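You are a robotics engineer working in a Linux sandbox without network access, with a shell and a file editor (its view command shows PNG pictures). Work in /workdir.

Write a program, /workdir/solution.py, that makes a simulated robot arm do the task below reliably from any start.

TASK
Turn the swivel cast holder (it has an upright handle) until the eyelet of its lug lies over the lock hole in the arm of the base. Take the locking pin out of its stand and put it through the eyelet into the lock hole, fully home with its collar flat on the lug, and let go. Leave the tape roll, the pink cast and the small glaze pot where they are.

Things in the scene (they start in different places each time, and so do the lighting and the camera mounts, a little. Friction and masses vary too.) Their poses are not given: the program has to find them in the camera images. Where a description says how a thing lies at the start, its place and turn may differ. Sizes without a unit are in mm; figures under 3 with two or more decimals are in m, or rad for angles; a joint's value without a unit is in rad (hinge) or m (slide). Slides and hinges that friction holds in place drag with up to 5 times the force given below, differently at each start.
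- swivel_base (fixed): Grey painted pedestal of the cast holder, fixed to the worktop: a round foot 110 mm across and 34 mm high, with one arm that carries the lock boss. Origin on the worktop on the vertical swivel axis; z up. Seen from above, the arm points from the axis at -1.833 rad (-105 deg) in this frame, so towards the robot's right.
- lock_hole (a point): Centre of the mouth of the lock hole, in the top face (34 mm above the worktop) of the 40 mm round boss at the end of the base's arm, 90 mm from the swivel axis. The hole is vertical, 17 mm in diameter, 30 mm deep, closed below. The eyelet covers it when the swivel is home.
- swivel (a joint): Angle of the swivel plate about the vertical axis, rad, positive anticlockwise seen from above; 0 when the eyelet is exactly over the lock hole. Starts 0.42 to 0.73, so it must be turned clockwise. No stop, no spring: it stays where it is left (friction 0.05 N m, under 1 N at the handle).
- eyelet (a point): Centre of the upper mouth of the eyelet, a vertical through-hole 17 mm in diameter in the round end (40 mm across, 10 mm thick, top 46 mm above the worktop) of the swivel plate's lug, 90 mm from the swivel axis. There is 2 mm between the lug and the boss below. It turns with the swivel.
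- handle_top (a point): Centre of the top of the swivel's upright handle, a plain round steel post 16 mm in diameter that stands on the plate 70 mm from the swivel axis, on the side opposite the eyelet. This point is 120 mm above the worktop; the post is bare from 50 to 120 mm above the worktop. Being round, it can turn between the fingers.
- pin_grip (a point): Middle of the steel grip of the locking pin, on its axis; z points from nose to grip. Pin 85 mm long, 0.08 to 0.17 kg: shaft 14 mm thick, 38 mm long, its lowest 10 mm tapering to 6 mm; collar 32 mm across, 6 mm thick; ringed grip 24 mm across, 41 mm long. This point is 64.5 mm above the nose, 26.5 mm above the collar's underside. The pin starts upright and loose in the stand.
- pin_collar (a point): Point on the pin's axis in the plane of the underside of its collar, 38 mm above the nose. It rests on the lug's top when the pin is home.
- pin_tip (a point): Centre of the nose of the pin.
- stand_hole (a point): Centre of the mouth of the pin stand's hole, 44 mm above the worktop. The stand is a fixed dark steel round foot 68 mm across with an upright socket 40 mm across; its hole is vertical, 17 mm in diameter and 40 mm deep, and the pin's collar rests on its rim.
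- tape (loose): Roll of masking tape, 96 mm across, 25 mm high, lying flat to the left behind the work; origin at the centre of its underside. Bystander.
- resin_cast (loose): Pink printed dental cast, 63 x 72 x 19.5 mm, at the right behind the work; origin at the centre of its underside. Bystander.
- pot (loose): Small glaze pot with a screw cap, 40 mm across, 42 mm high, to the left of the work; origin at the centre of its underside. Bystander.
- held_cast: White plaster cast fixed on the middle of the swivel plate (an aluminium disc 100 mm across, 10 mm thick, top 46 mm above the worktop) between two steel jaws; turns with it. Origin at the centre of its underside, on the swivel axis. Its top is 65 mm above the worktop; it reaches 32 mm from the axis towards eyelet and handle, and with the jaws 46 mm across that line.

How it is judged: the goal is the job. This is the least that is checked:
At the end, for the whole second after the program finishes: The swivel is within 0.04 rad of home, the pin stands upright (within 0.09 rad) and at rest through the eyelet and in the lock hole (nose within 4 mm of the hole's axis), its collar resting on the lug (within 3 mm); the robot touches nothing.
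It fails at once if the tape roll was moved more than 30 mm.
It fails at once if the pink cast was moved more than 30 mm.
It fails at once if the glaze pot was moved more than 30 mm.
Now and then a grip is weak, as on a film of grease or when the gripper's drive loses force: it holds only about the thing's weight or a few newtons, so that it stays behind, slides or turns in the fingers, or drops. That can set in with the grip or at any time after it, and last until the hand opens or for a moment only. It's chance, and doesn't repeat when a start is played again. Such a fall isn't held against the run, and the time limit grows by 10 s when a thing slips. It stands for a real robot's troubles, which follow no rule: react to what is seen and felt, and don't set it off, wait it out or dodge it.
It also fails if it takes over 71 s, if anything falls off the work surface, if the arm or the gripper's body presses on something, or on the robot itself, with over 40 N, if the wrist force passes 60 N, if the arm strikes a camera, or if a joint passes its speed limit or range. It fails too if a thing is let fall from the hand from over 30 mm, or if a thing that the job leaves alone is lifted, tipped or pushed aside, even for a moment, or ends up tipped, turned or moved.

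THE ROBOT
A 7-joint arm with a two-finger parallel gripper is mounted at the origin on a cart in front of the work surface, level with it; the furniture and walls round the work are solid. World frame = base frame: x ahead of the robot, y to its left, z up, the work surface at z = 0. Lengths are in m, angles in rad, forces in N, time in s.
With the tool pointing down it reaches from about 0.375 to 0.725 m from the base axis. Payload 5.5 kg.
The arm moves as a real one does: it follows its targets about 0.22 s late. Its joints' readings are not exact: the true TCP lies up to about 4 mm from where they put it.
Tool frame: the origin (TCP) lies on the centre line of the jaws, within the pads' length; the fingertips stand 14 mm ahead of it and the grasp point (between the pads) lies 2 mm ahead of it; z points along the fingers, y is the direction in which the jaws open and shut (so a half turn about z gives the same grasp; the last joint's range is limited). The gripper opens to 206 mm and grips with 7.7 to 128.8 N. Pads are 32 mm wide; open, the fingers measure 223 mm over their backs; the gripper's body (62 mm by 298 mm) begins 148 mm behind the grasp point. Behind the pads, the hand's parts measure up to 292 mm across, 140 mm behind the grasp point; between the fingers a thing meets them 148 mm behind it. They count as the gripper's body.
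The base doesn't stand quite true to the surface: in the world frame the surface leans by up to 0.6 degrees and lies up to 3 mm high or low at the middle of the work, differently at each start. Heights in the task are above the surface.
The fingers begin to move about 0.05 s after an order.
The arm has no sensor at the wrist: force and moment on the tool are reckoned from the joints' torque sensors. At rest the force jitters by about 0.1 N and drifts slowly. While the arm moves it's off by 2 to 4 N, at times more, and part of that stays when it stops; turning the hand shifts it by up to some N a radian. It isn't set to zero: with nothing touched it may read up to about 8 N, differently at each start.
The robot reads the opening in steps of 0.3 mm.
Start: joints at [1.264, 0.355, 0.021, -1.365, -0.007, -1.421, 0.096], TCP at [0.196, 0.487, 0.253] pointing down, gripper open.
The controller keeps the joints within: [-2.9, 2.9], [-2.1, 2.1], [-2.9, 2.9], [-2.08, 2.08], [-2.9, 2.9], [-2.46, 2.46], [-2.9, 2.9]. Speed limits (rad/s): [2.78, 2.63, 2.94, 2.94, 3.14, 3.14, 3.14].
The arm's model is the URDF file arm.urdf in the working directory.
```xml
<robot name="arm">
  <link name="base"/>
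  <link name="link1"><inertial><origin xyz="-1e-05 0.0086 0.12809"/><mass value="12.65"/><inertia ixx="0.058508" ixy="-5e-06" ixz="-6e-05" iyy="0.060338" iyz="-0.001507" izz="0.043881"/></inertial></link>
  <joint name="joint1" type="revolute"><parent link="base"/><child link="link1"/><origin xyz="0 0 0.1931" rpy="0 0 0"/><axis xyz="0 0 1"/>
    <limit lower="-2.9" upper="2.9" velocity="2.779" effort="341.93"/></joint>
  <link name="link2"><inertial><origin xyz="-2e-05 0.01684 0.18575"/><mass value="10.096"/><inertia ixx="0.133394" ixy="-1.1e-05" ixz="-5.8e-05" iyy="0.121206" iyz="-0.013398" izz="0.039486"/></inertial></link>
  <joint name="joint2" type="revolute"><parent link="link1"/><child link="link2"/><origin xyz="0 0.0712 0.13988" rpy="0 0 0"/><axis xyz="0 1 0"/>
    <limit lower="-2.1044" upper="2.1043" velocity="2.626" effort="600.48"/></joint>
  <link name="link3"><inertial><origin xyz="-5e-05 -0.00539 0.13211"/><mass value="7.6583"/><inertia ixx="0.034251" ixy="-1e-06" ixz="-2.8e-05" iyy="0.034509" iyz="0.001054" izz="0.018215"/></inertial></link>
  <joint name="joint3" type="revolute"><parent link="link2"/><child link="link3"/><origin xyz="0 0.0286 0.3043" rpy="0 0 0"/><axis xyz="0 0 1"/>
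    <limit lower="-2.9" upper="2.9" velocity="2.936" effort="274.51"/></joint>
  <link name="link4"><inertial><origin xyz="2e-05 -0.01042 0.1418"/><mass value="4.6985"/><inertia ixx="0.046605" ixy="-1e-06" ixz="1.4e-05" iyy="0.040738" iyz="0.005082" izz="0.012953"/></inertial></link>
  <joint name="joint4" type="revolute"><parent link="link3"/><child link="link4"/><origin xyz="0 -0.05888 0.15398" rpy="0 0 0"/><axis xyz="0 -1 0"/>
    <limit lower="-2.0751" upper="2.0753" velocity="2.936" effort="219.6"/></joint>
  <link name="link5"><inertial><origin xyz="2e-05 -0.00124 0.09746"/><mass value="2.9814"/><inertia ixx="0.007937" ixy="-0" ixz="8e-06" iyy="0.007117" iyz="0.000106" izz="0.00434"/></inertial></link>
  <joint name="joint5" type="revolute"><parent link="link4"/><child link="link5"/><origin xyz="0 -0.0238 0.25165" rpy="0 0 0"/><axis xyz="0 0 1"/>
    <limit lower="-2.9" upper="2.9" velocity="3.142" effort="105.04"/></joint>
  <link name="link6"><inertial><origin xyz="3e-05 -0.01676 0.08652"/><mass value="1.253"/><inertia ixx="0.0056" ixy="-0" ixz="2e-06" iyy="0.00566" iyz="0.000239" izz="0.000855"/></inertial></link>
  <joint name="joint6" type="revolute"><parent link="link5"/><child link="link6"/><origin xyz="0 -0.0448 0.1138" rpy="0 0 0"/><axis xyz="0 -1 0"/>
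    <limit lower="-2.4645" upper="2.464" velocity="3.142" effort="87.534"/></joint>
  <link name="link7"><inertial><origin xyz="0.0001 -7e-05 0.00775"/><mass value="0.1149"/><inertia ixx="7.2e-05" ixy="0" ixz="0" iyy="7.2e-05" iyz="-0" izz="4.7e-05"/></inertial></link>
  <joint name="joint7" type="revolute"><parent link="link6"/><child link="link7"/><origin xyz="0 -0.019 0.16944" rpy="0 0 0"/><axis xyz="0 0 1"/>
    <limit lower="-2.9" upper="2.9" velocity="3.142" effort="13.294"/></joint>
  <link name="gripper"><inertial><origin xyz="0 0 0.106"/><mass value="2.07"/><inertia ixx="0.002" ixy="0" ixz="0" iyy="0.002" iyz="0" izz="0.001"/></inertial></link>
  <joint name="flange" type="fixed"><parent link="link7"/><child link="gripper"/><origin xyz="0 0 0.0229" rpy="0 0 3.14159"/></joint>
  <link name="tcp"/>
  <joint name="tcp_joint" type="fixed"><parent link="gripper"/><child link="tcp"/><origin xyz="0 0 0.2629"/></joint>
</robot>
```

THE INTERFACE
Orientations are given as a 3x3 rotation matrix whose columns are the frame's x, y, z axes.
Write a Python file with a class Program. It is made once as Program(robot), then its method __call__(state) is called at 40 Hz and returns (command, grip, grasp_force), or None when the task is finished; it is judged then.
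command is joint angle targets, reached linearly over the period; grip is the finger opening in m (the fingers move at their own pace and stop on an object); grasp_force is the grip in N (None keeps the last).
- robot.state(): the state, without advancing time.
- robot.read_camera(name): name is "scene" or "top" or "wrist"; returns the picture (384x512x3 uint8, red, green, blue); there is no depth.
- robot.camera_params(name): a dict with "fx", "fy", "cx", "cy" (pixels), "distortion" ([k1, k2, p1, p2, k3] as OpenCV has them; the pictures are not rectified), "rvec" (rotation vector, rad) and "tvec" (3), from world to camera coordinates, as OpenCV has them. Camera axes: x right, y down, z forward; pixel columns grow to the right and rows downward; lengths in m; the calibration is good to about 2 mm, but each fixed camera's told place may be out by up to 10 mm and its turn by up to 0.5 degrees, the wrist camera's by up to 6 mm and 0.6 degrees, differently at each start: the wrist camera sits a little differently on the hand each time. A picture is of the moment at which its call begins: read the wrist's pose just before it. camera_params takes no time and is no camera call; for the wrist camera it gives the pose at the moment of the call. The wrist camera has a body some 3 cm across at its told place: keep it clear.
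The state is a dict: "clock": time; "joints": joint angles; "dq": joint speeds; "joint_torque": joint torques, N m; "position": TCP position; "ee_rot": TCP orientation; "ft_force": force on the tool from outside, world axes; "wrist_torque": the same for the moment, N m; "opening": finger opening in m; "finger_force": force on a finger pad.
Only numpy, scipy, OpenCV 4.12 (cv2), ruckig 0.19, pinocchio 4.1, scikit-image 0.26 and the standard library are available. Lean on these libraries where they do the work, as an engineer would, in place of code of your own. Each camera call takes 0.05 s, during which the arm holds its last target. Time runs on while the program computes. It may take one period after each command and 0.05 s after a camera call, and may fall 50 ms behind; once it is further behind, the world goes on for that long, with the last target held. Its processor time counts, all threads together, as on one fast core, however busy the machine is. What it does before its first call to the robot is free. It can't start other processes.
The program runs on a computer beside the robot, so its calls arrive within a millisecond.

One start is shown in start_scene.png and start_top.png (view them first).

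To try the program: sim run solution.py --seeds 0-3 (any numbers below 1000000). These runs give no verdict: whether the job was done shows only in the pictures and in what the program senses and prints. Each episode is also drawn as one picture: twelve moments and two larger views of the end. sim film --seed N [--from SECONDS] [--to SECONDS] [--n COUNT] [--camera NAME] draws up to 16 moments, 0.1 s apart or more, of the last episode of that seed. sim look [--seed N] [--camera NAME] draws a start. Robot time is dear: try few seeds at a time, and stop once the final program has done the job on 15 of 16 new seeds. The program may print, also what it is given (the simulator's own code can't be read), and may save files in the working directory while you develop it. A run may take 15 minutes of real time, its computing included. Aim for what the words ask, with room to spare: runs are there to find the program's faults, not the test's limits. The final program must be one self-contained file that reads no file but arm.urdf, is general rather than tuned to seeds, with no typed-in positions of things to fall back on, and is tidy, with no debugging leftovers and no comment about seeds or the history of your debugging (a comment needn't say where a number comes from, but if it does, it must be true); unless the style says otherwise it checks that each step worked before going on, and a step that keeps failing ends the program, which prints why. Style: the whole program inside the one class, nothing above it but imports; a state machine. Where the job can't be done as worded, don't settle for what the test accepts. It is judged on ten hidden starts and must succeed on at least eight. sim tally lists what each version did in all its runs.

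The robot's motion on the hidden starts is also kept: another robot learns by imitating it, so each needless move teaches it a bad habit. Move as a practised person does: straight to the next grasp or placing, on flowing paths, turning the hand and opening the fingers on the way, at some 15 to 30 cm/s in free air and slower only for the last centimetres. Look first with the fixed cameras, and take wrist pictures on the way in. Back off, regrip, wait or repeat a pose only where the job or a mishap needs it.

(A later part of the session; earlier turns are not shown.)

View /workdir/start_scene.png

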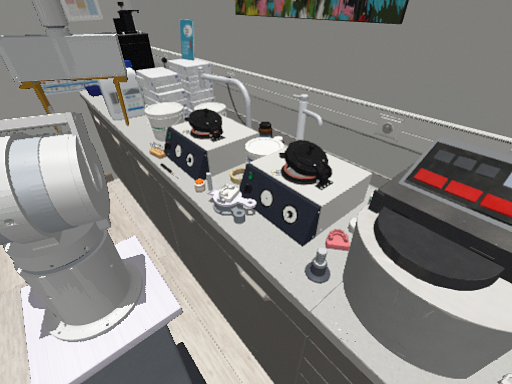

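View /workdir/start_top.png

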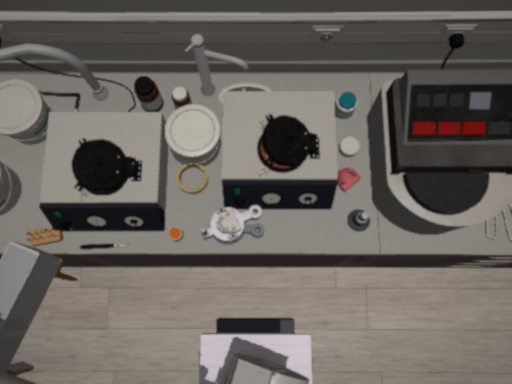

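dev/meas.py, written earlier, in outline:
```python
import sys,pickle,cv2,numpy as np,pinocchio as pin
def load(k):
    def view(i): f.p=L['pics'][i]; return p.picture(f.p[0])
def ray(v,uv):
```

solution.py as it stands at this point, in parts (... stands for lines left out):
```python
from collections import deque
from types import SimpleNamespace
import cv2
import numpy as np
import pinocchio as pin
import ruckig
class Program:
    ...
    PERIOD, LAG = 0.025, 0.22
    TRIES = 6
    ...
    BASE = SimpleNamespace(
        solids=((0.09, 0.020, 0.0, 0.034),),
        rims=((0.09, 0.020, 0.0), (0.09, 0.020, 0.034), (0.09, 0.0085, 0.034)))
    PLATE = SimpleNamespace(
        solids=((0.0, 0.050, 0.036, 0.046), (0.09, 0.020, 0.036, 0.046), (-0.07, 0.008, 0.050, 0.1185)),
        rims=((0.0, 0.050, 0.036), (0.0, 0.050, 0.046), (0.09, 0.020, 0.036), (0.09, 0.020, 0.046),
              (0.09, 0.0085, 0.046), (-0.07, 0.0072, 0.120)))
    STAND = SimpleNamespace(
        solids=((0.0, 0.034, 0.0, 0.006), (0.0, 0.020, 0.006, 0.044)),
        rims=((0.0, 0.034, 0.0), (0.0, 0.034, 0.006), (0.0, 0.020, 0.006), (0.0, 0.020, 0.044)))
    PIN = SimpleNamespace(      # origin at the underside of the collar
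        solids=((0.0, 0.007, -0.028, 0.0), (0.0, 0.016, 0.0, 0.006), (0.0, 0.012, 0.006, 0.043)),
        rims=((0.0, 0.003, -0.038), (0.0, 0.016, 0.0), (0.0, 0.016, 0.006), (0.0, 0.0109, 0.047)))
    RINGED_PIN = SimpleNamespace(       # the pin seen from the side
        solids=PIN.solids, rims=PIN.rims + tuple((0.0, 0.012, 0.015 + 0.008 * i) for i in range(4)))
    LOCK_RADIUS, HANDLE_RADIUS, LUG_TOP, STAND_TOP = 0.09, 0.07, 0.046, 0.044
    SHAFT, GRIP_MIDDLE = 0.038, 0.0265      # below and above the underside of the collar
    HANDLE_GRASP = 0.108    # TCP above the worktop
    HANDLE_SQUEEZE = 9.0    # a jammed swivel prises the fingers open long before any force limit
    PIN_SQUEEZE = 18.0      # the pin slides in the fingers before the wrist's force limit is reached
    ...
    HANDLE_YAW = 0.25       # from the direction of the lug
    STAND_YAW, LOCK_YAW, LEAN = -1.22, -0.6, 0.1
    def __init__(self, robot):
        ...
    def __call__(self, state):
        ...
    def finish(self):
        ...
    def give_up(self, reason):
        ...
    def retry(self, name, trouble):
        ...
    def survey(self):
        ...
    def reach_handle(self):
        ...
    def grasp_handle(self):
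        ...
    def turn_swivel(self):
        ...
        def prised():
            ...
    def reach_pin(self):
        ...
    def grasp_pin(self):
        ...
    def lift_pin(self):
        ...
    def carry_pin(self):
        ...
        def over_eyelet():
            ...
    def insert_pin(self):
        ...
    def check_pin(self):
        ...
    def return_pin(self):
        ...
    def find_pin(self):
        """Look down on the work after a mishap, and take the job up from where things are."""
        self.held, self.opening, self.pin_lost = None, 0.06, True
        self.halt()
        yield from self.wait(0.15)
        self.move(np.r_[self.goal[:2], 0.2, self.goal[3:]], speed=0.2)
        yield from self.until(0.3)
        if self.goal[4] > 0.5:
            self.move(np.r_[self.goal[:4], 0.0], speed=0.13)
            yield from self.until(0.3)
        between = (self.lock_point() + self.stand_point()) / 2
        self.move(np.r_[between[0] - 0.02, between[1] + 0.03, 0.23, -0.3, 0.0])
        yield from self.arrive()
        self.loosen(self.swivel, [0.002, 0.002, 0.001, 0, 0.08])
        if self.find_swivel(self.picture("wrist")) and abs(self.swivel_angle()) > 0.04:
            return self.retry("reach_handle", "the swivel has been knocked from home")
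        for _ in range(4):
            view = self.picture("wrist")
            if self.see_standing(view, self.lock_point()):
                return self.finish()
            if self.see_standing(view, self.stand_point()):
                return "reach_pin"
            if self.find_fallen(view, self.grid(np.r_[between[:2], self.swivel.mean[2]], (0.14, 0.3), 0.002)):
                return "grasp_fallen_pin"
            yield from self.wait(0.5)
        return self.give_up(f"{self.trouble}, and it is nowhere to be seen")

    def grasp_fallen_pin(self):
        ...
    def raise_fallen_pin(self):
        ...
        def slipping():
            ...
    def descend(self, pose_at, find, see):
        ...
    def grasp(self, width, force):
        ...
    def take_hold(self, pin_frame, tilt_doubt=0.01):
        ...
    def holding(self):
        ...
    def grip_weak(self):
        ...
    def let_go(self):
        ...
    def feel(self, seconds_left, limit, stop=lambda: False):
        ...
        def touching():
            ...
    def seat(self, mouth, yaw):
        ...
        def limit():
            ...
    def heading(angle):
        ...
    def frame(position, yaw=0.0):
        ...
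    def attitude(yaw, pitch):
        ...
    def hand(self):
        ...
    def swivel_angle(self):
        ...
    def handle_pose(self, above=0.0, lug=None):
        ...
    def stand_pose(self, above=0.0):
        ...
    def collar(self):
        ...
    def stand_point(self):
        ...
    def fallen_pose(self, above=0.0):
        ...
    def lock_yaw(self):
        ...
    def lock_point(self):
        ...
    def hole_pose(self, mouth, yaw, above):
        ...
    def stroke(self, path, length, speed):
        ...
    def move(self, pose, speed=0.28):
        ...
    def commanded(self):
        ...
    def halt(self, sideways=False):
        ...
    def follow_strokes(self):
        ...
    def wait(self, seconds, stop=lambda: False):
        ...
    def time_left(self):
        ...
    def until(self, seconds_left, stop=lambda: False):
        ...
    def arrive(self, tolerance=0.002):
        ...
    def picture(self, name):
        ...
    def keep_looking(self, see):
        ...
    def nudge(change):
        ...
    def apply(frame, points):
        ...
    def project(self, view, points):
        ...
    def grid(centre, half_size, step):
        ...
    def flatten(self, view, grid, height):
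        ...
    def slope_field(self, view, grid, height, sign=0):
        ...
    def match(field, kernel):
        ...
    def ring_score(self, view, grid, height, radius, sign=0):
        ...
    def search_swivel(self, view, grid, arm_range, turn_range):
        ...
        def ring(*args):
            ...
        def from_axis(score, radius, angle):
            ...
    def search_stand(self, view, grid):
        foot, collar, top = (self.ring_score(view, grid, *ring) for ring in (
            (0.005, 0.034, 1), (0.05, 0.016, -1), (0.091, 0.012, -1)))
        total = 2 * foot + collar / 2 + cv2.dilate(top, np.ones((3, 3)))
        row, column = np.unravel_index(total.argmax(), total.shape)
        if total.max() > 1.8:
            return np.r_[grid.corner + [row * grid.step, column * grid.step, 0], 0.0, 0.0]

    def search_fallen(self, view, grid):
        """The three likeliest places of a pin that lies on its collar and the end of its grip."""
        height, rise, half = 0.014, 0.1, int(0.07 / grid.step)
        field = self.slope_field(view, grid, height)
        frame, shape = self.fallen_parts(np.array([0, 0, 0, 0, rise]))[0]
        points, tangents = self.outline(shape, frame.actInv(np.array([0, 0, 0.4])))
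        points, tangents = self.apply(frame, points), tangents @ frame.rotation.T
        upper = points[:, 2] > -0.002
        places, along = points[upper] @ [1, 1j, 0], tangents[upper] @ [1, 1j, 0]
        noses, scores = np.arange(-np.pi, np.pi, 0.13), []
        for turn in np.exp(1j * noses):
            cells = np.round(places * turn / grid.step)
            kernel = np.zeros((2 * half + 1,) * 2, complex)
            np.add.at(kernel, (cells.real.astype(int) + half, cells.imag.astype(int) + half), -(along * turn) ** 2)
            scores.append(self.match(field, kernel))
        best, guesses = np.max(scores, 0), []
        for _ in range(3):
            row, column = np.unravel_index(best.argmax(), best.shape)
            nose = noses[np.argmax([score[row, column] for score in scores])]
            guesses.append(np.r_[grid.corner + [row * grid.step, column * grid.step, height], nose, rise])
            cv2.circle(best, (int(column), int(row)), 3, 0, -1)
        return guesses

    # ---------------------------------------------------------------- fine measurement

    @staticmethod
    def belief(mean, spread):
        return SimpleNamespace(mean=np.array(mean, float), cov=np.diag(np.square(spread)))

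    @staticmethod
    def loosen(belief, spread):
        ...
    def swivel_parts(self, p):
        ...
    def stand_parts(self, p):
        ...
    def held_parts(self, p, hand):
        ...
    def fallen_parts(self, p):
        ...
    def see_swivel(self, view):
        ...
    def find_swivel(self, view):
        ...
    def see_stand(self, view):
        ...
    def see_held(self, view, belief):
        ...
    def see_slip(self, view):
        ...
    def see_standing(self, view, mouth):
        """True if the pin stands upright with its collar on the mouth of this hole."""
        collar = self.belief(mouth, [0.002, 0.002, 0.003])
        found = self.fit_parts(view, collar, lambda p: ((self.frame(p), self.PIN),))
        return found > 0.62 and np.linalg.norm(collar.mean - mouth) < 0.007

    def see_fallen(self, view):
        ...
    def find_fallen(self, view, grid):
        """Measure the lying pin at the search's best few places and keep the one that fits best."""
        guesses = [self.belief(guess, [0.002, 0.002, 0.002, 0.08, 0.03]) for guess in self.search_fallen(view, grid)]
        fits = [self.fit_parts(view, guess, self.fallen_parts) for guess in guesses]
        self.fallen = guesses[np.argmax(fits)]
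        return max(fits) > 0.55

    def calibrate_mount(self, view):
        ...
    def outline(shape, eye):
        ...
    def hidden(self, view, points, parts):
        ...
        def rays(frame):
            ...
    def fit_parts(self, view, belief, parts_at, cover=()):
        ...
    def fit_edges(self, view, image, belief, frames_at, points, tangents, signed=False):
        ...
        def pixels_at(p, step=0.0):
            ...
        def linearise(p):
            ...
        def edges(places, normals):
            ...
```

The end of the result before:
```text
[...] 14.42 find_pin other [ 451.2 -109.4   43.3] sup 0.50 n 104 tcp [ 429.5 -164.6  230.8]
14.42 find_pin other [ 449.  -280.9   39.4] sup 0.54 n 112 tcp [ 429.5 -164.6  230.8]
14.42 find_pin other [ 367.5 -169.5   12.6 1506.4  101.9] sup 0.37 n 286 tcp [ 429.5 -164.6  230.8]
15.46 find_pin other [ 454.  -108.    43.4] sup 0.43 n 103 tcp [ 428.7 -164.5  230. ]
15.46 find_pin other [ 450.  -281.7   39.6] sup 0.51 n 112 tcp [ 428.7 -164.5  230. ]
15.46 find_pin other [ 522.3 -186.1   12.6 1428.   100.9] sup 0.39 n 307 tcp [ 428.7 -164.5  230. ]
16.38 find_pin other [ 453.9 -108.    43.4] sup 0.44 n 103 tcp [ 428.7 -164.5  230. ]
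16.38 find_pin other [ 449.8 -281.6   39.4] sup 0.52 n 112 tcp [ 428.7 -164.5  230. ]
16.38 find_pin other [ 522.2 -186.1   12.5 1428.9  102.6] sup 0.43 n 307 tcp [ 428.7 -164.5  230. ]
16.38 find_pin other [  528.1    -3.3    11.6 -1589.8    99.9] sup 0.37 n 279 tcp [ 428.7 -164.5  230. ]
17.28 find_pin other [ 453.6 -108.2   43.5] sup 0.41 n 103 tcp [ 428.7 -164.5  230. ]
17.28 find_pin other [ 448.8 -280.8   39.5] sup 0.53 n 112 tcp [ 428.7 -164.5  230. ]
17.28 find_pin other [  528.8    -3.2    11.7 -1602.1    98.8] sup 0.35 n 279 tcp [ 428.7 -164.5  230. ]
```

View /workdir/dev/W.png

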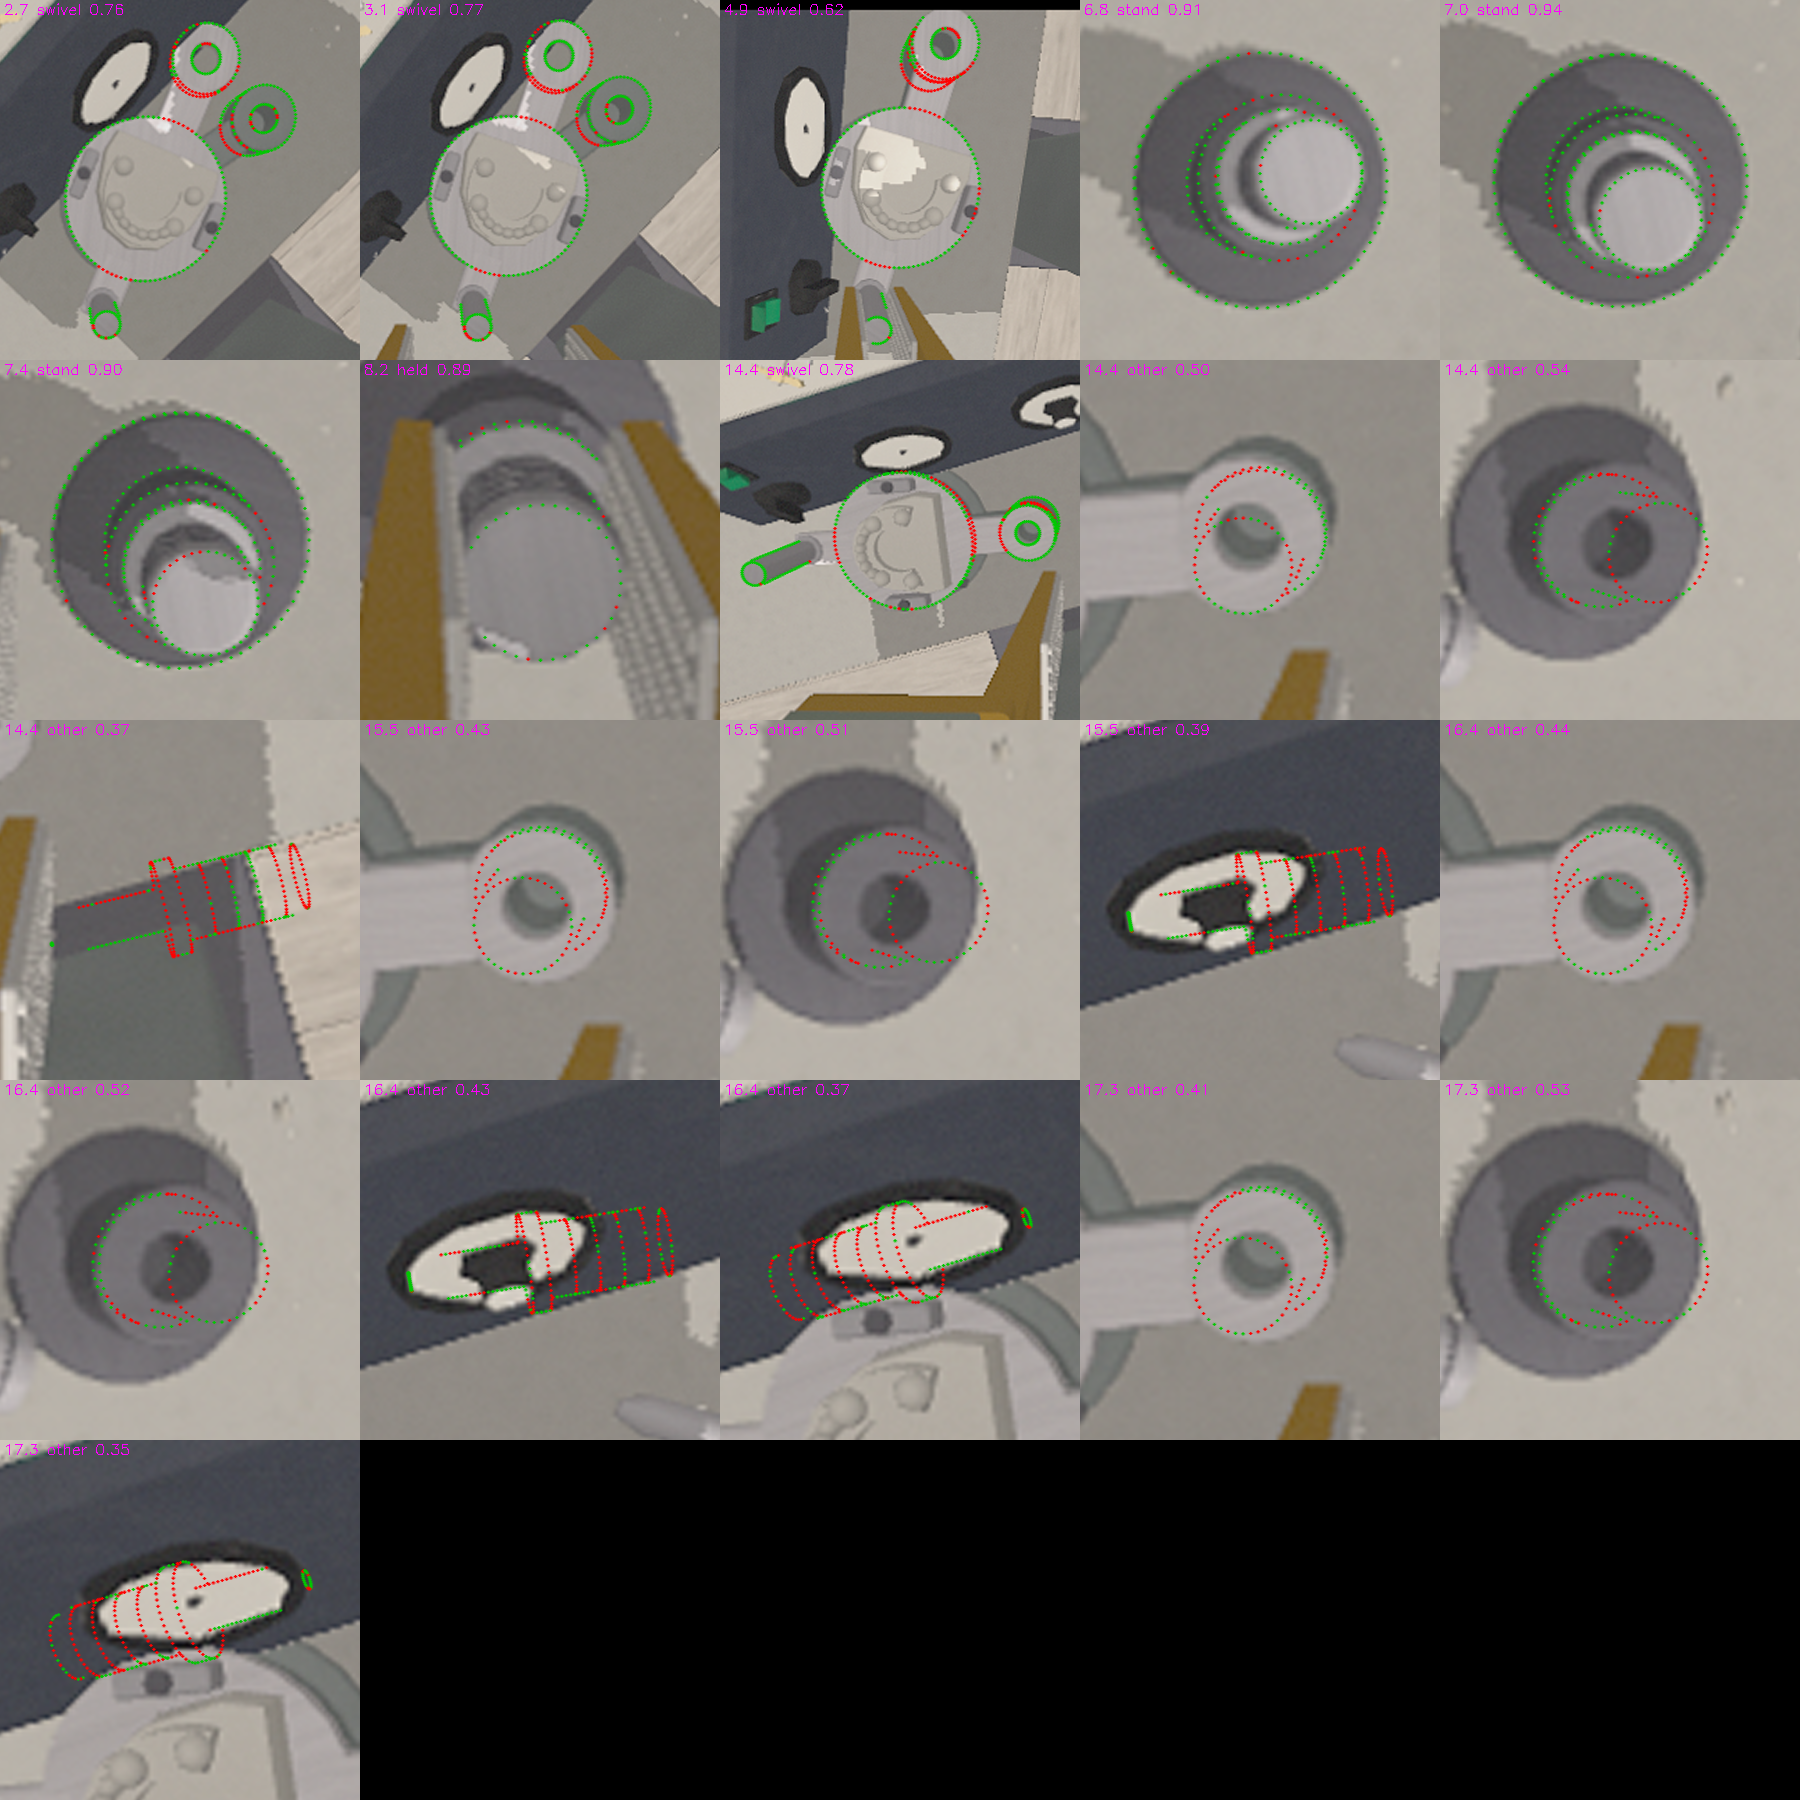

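```bash
cd /workdir; cat > dev/t3.py <<'E'
import sys; sys.path.insert(0,'dev')
from meas import *
k=int(sys.argv[1]); L,p,view=load(k); v=view([f[1] for f in L['fits'] if f[2]=='find_pin'][-1])
g=p.grid(np.array([.45,-.2,0]),(.14,.3),.002); t=time.time()
G=p.search_fallen(v,g); print(G,time.time()-t)
f=p.slope_field(v,g,.014); h=cv2.cvtColor(np.dstack([(np.angle(f)+np.pi)/2/np.pi*179,f.real*0+255,abs(f)*255]).astype(np.uint8),cv2.COLOR_HSV2BGR)
cv2.imwrite('dev/W.png',np.vstack([cv2.resize(v.image[:290,:,::-1],None,fx=3,fy=3,interpolation=cv2.INTER_CUBIC),cv2.resize(h[::-1,::-1],(1536,720),interpolation=0)]))
E
python dev/t3.py 21
```

View /workdir/dev/W.png

```text
[array([ 0.36, -0.07,  0.01, -0.67,  0.1 ]), array([ 0.52, -0.06,  0.01,  1.41,  0.1 ]), array([ 0.52, -0.18,  0.01,  1.41,  0.1 ])] 1.1288912296295166
```

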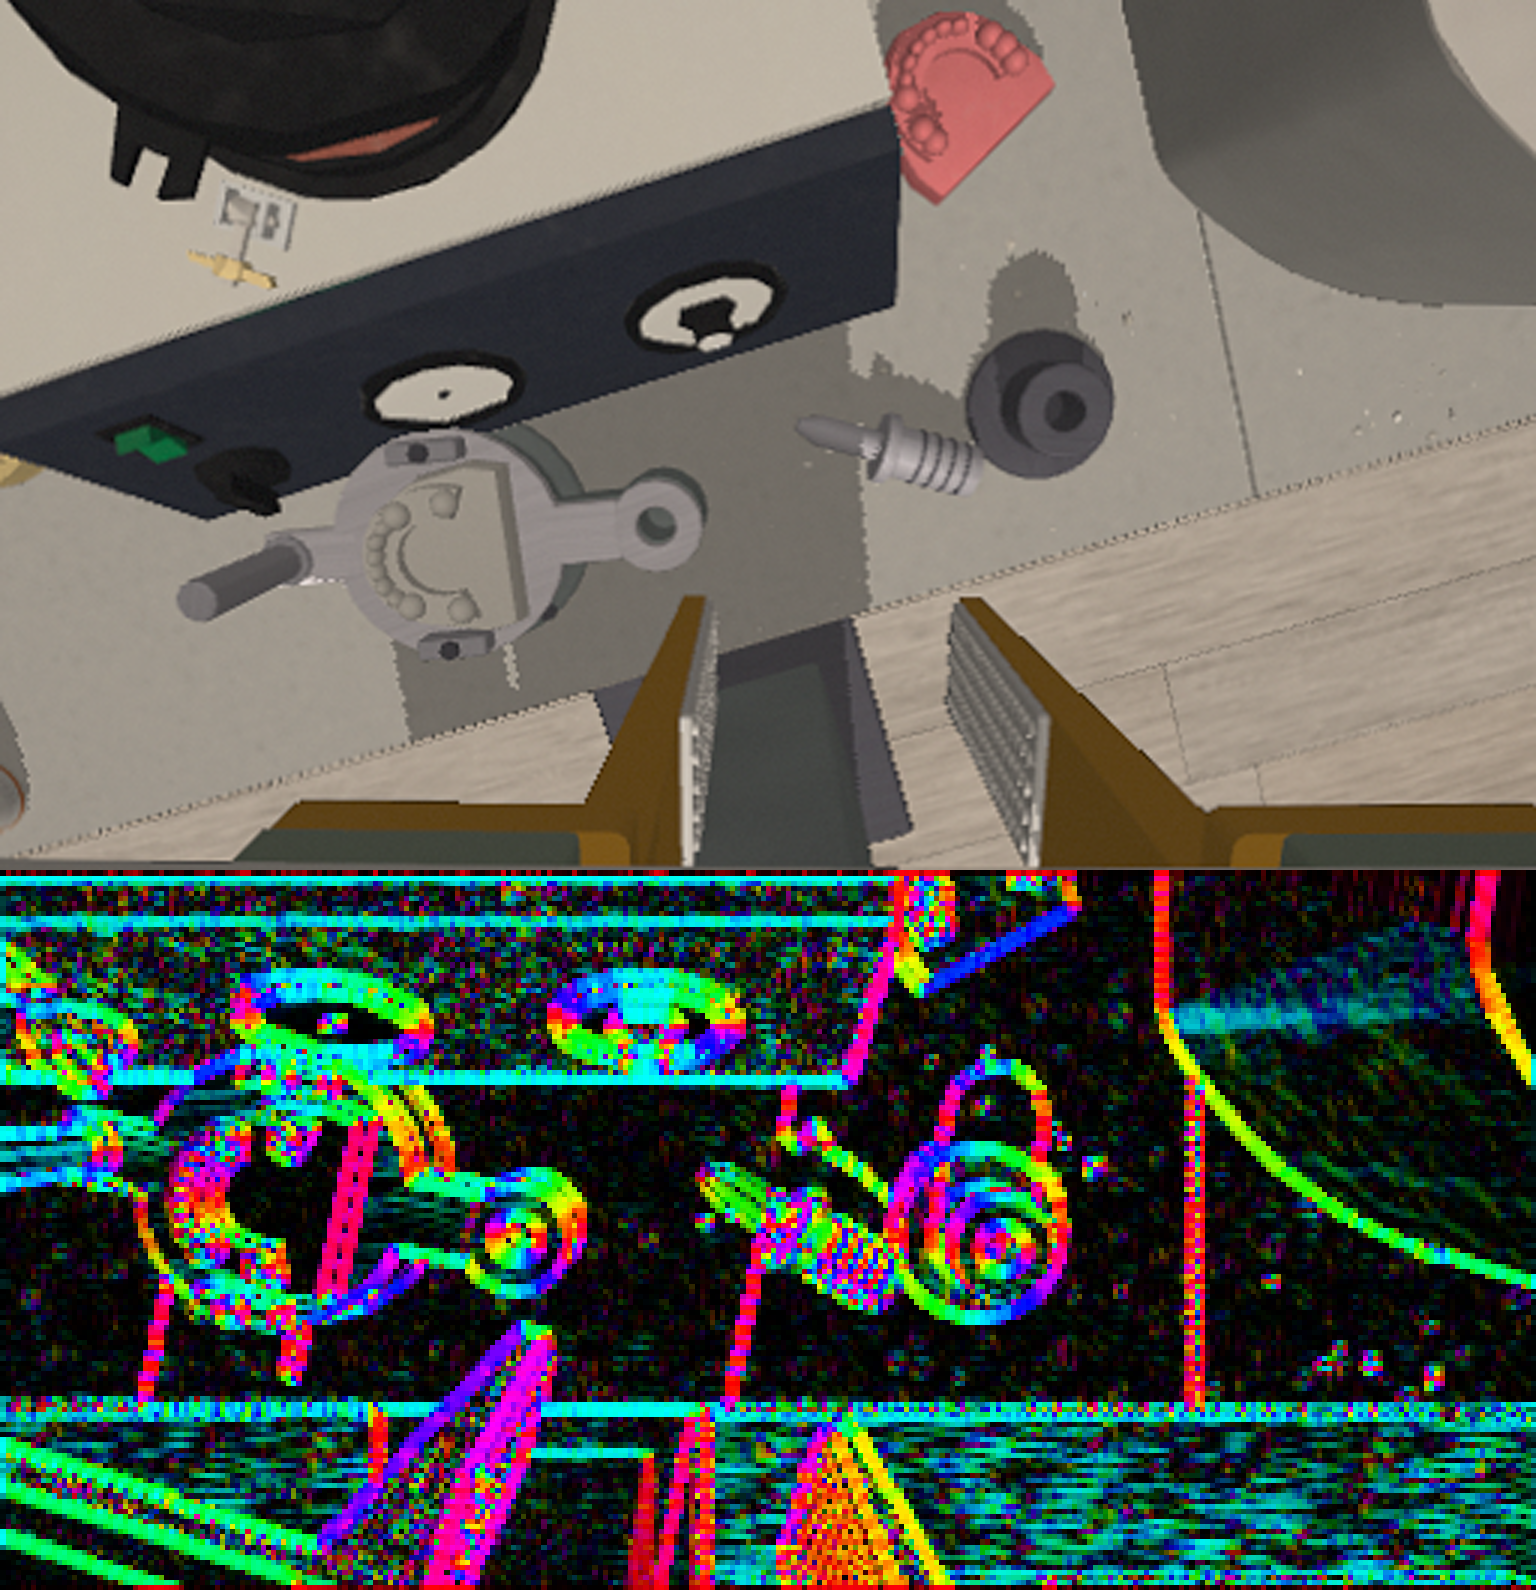

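```bash
cd /workdir; python - <<'E'
s=open('solution.py').read()
def sub(a,b,new):
    global s
    i=s.index(a); j=s.index(b,i) if b else len(s); s=s[:i]+new+s[j:]
sub("    def search_fallen(","        best, guesses =",'''    def search_fallen(self, view, grid):
        """The three likeliest places of a pin that lies on its collar and the end of its grip."""
        height, rise = 0.014, 0.1
        field = cv2.GaussianBlur(self.slope_field(view, grid, height).astype(np.complex64).view(np.float32)
                                 .reshape(*grid.shape, 2), (0, 0), 0.7) @ np.complex64([1, 1j])
        span = np.arange(-0.06, 0.06 + grid.step / 2, grid.step)
        noses, scores = np.arange(-np.pi, np.pi, 0.13), []
        for turn in np.exp(1j * noses):
            offset = (span[:, None] + 1j * span) / turn
            ahead, aside = offset.real, abs(offset.imag)
            sides = ((abs(ahead) < 0.018) & (abs(aside - 0.0125) < 0.001)
                     | (abs(ahead - 0.043) < 0.013) & (abs(aside - 0.007) < 0.001))
            rings = (abs(ahead - 0.003) < 0.024) & (aside < 0.007)
            crosswise = (field / np.complex64(turn ** 2)).real.copy()
            scores.append(np.minimum(cv2.filter2D(-crosswise, -1, sides / sides.sum()),
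                                     cv2.filter2D(crosswise, -1, rings / rings.sum())))
''')
s=s.replace('''        field = cv2.GaussianBlur(self.slope_field(view, grid, height).astype(np.complex64).view(np.float32)
                                 .reshape(*grid.shape, 2), (0, 0), 0.7) @ np.complex64([1, 1j])
''','''        field = self.slope_field(view, grid, height)
''')
s=s.replace("found > 0.62","found > 0.68")
open('solution.py','w').write(s)
E
cat >> dev/t3.py <<'E'
T=[]
import run
class D(run.Base):
    def report(s,view,b,e,px,q,m,sup): T.append(tile(view,px,q,m,'%.2f'%sup,400)); print(e*1000,sup)
q=D(p.robot); print(q.find_fallen(v,g)); sheet(T,'dev/W.png',3)
E
python dev/mk.py; python dev/t3.py 21
```

View /workdir/dev/W.png

```text
[array([ 0.36, -0.19,  0.01, -0.15,  0.1 ]), array([ 0.45, -0.11,  0.01,  2.71,  0.1 ]), array([ 0.44, -0.01,  0.01, -1.58,  0.1 ])] 1.8762321472167969
[ 357.41 -187.68   13.49 -148.33   99.72] 0.33916083916083917
[ 447.36 -109.44   13.64 2705.67  101.49] 0.2976190476190476
[  435.03   -12.84    13.9  -1559.54    86.37] 0.35714285714285715
False
```

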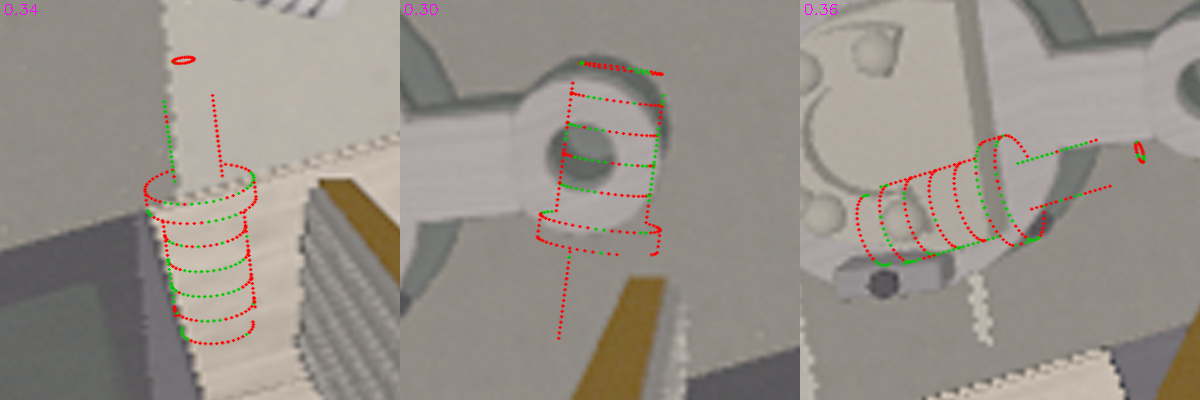

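```bash
cd /workdir; python - <<'E'
s=open('solution.py').read()
def sub(a,b,new):
    global s
    i=s.index(a); j=s.index(b,i) if b else len(s); s=s[:i]+new+s[j:]
sub("    def search_fallen(","    # ---------------------------------------------------------------- fine",'''    def search_fallen(self, view, grid):
        """Likely poses of a lying pin, from the stripes that the rings on its grip make."""
        height, rise, spacing = 0.014, 0.1, 0.008 / grid.step
        flat = self.flatten(view, grid, height + 0.009).mean(-1)
        detail = flat - cv2.GaussianBlur(flat, (0, 0), spacing / 3)
        detail /= np.sqrt(cv2.GaussianBlur(detail ** 2, (0, 0), spacing / 2) + 0.03 ** 2)
        axes = np.arange(0, np.pi, np.pi / 16)
        scores = np.array([np.hypot(*(
            cv2.filter2D(detail, -1, cv2.getGaborKernel((41, 41), 1.4 * spacing, np.pi / 2 - axis, spacing, 1.8, phase))
            for phase in (0, np.pi / 2))) for axis in axes])
        best, guesses = scores.max(0), []
        for _ in range(3):
            row, column = np.unravel_index(best.argmax(), best.shape)
            place, axis = grid.corner + [row * grid.step, column * grid.step, height], axes[scores[:, row, column].argmax()]
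            guesses += [np.r_[place, nose, rise] for nose in (axis, axis - np.pi)]
            cv2.circle(best, (int(column), int(row)), int(3 * spacing), 0, -1)
        return guesses

''')
s=s.replace("(0.14, 0.3), 0.002)","(0.14, 0.3), 0.0015)")
sub("        guesses = [self.belief(guess","        self.fallen = guesses",'''        guesses = [self.belief(guess + np.r_[shift * self.heading(guess[3]), 0, 0], [0.002, 0.002, 0.002, 0.1, 0.03])
                   for guess in self.search_fallen(view, grid) for shift in (-0.006, 0.0, 0.006)]
        fits = [self.fit_parts(view, guess, self.fallen_parts) for guess in guesses]
''')
open('solution.py','w').write(s)
E
sed -i 's/(.14,.3),.002)/(.14,.3),.0015)/; s/sheet(T,.dev\/W.png.,3)/sheet(T[:12],"dev\/W.png",4)/' dev/t3.py; python dev/mk.py; python dev/t3.py 21
```

View /workdir/dev/W.png

```text
[array([ 0.32, -0.24,  0.01,  1.96,  0.1 ]), array([ 0.32, -0.24,  0.01, -1.18,  0.1 ]), array([ 0.31, -0.33,  0.01,  0.  ,  0.1 ]), array([ 0.31, -0.33,  0.01, -3.14,  0.1 ]), array([ 0.59, -0.04,  0.01,  0.  ,  0.1 ]), array([ 0.59, -0.04,  0.01, -3.14,  0.1 ])] 0.612616777420044
[ 322.12 -234.34   14.03 1957.19   99.88] 0.5161290322580645
[  322.76  -231.67    13.54 -1053.67    94.71] 0.37254901960784315
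[  323.18  -237.63    14.35 -1302.52   104.87] 0.3728813559322034
[  325.54  -243.73    14.46 -1313.22   104.11] 0.32608695652173914
[ 304.55 -324.6    13.06   12.97  102.54] 0.33691756272401435
[ 312.71 -324.79   12.24   53.75   87.48] 0.3763440860215054
[ 314.64 -324.42   13.61   64.19  107.71] 0.3906810035842294
[  316.01  -326.23    13.82 -3217.14    95.13] 0.3563218390804598
[  311.12  -326.38    13.17 -3112.26   102.67] 0.39215686274509803
[  304.21  -324.9     13.34 -3167.53    87.81] 0.4493927125506073
[584.48 -36.48  14.71  59.68 104.32] 0.23745819397993312
[592.03 -35.54  14.89  25.16 102.84] 0.31438127090301005
[592.77 -36.54  13.74  51.1   93.39] 0.27759197324414714
[  594.34   -35.49    14.61 -3172.27    94.19] 0.2465753424657534
[  584.36   -37.24    13.68 -3127.46    90.38] 0.2226027397260274
[  579.81   -37.28    13.97 -3104.98    98.02] 0.2671232876712329
False
```

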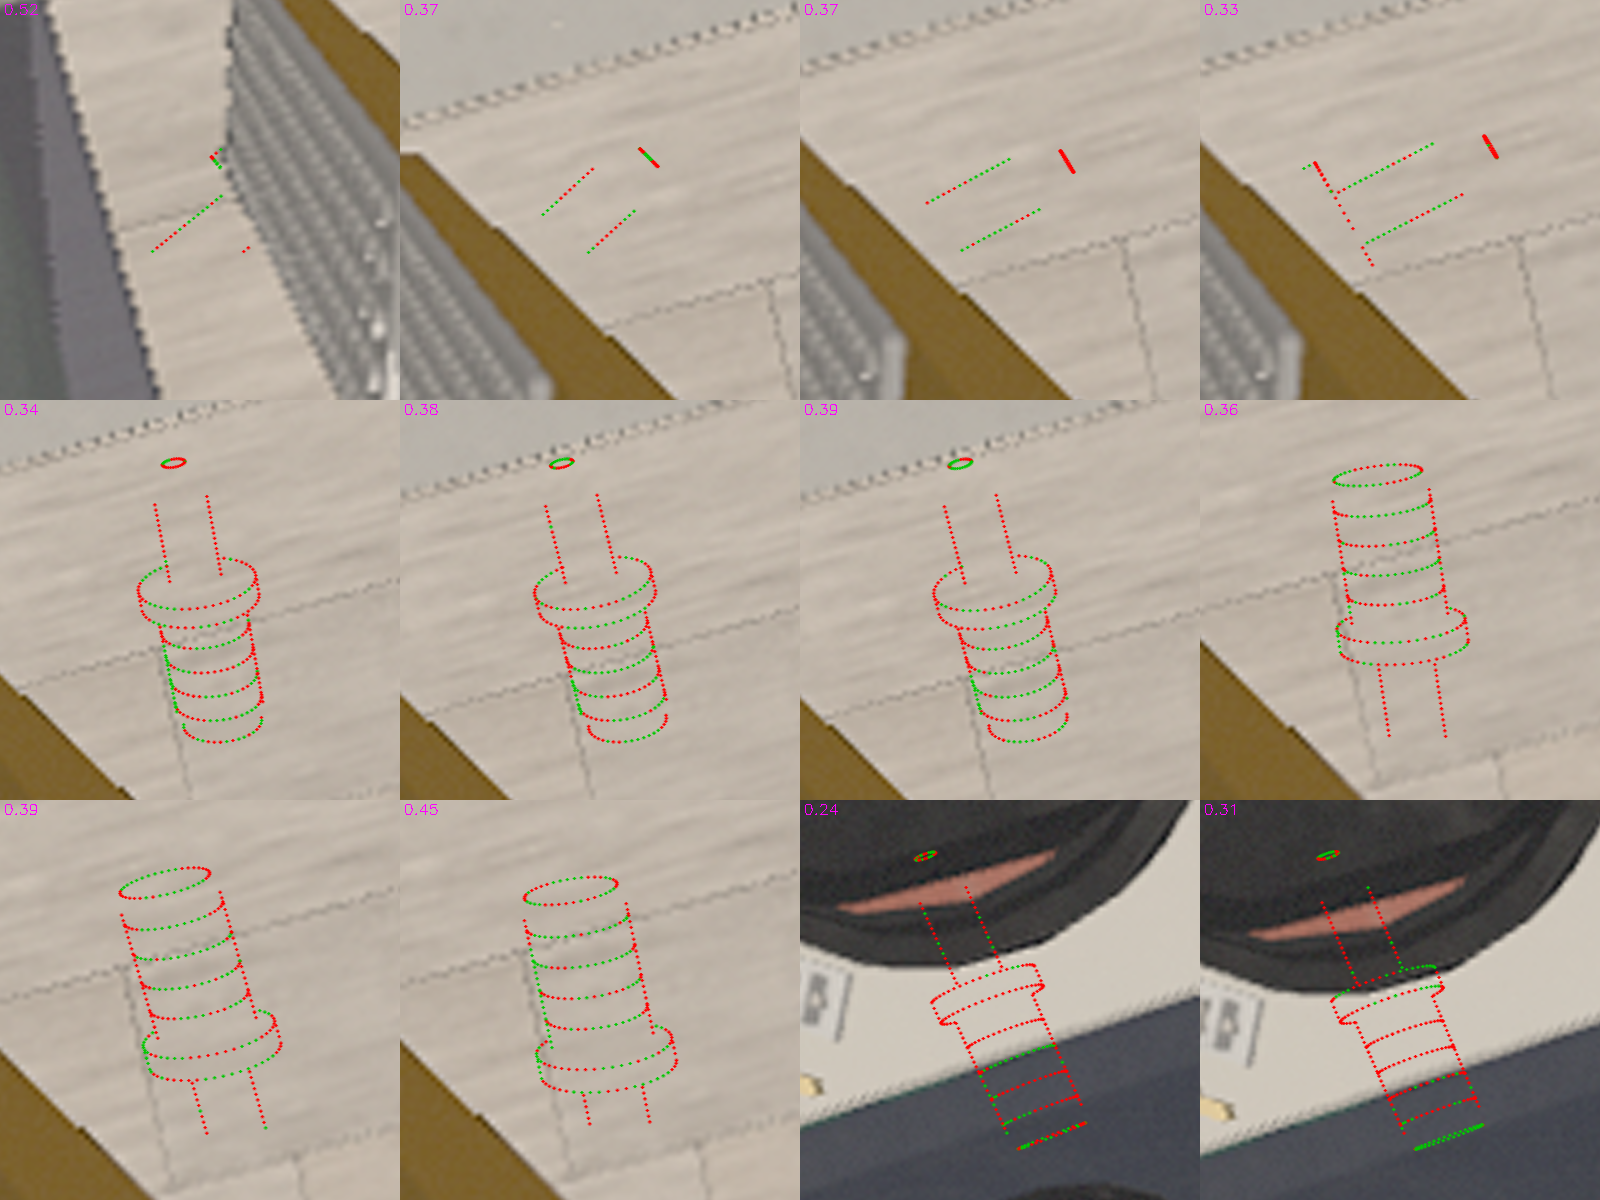

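```bash
cd /workdir; python - <<'E'
s=open('solution.py').read()
s=s.replace('''        axes = np.arange(0, np.pi, np.pi / 16)
        scores = np.array([np.hypot(*(
            cv2.filter2D(detail, -1, cv2.getGaborKernel((41, 41), 1.4 * spacing, np.pi / 2 - axis, spacing, 1.8, phase))
            for phase in (0, np.pi / 2))) for axis in axes])
''','''        cells = np.insert(np.indices(grid.shape).reshape(2, -1).T * grid.step, 2, height, axis=1) + grid.corner
        detail[self.hidden(view, cells, ()).reshape(grid.shape)] = 0
        axes = np.arange(0, np.pi, np.pi / 16)
        scores = np.array([np.hypot(*(
            cv2.filter2D(detail, -1, cv2.getGaborKernel((41, 41), 1.4 * spacing, np.pi / 2 - axis, spacing, 1.8, phase),
                         borderType=cv2.BORDER_CONSTANT) for phase in (0, np.pi / 2))) for axis in axes])
        self.dbg=(detail,scores.max(0))
''')
open('solution.py','w').write(s)
E
cat >> dev/t3.py <<'E'
d,b=p.dbg; print(b.max()); cv2.imwrite('dev/S.png',cv2.resize(np.vstack([(d*60+128).clip(0,255)[::-1,::-1],(b/b.max()*255)[::-1,::-1]]).astype(np.uint8),None,fx=3.5,fy=3.5,interpolation=0))
E
python dev/mk.py; python dev/t3.py 21
```

View /workdir/dev/S.png

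```text
[array([ 0.44, -0.23,  0.01,  0.98,  0.1 ]), array([ 0.44, -0.23,  0.01, -2.16,  0.1 ]), array([ 0.36, -0.17,  0.01,  1.57,  0.1 ]), array([ 0.36, -0.17,  0.01, -1.57,  0.1 ]), array([ 0.47, -0.08,  0.01,  2.95,  0.1 ]), array([ 0.47, -0.08,  0.01, -0.2 ,  0.1 ])] 0.5761399269104004
[ 438.31 -229.92   13.77 1004.     93.61] 0.773972602739726
[ 438.74 -229.32   14.41 1003.51  111.94] 0.7346938775510204
[ 441.85 -224.54   14.79 1005.86  104.94] 0.5986394557823129
[  444.55  -219.8     13.64 -2027.86   103.78] 0.5
[  439.15  -227.76    13.93 -2166.02   105.49] 0.4867549668874172
[  438.8   -228.13    13.04 -2164.09   111.23] 0.4768211920529801
[ 365.32 -178.07   13.36 1401.85   92.23] 0.3485342019543974
[ 365.9  -170.51   12.89 1429.4    85.2 ] 0.36156351791530944
[ 365.76 -169.35   13.27 1423.     99.24] 0.33691756272401435
[  366.64  -165.27    12.77 -1518.25   104.07] 0.3148148148148148
[  365.9   -172.86    13.12 -1612.73   103.21] 0.366412213740458
[  364.83  -180.49    13.64 -1595.04    98.28] 0.3411764705882353
[ 468.97  -79.57   14.5  2845.78   98.93] 0.2059800664451827
[ 466.37  -78.01   13.94 2898.11   99.79] 0.2823920265780731
[ 461.88  -76.16   14.44 2908.99  104.15] 0.2724252491694352
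[461.92 -75.74  14.71 -99.29  99.25] 0.3219178082191781
[ 462.5   -78.36   14.62 -321.04  103.12] 0.2354948805460751
[ 472.23  -79.8    13.54 -137.55   99.04] 0.25510204081632654
True
55.98093
```

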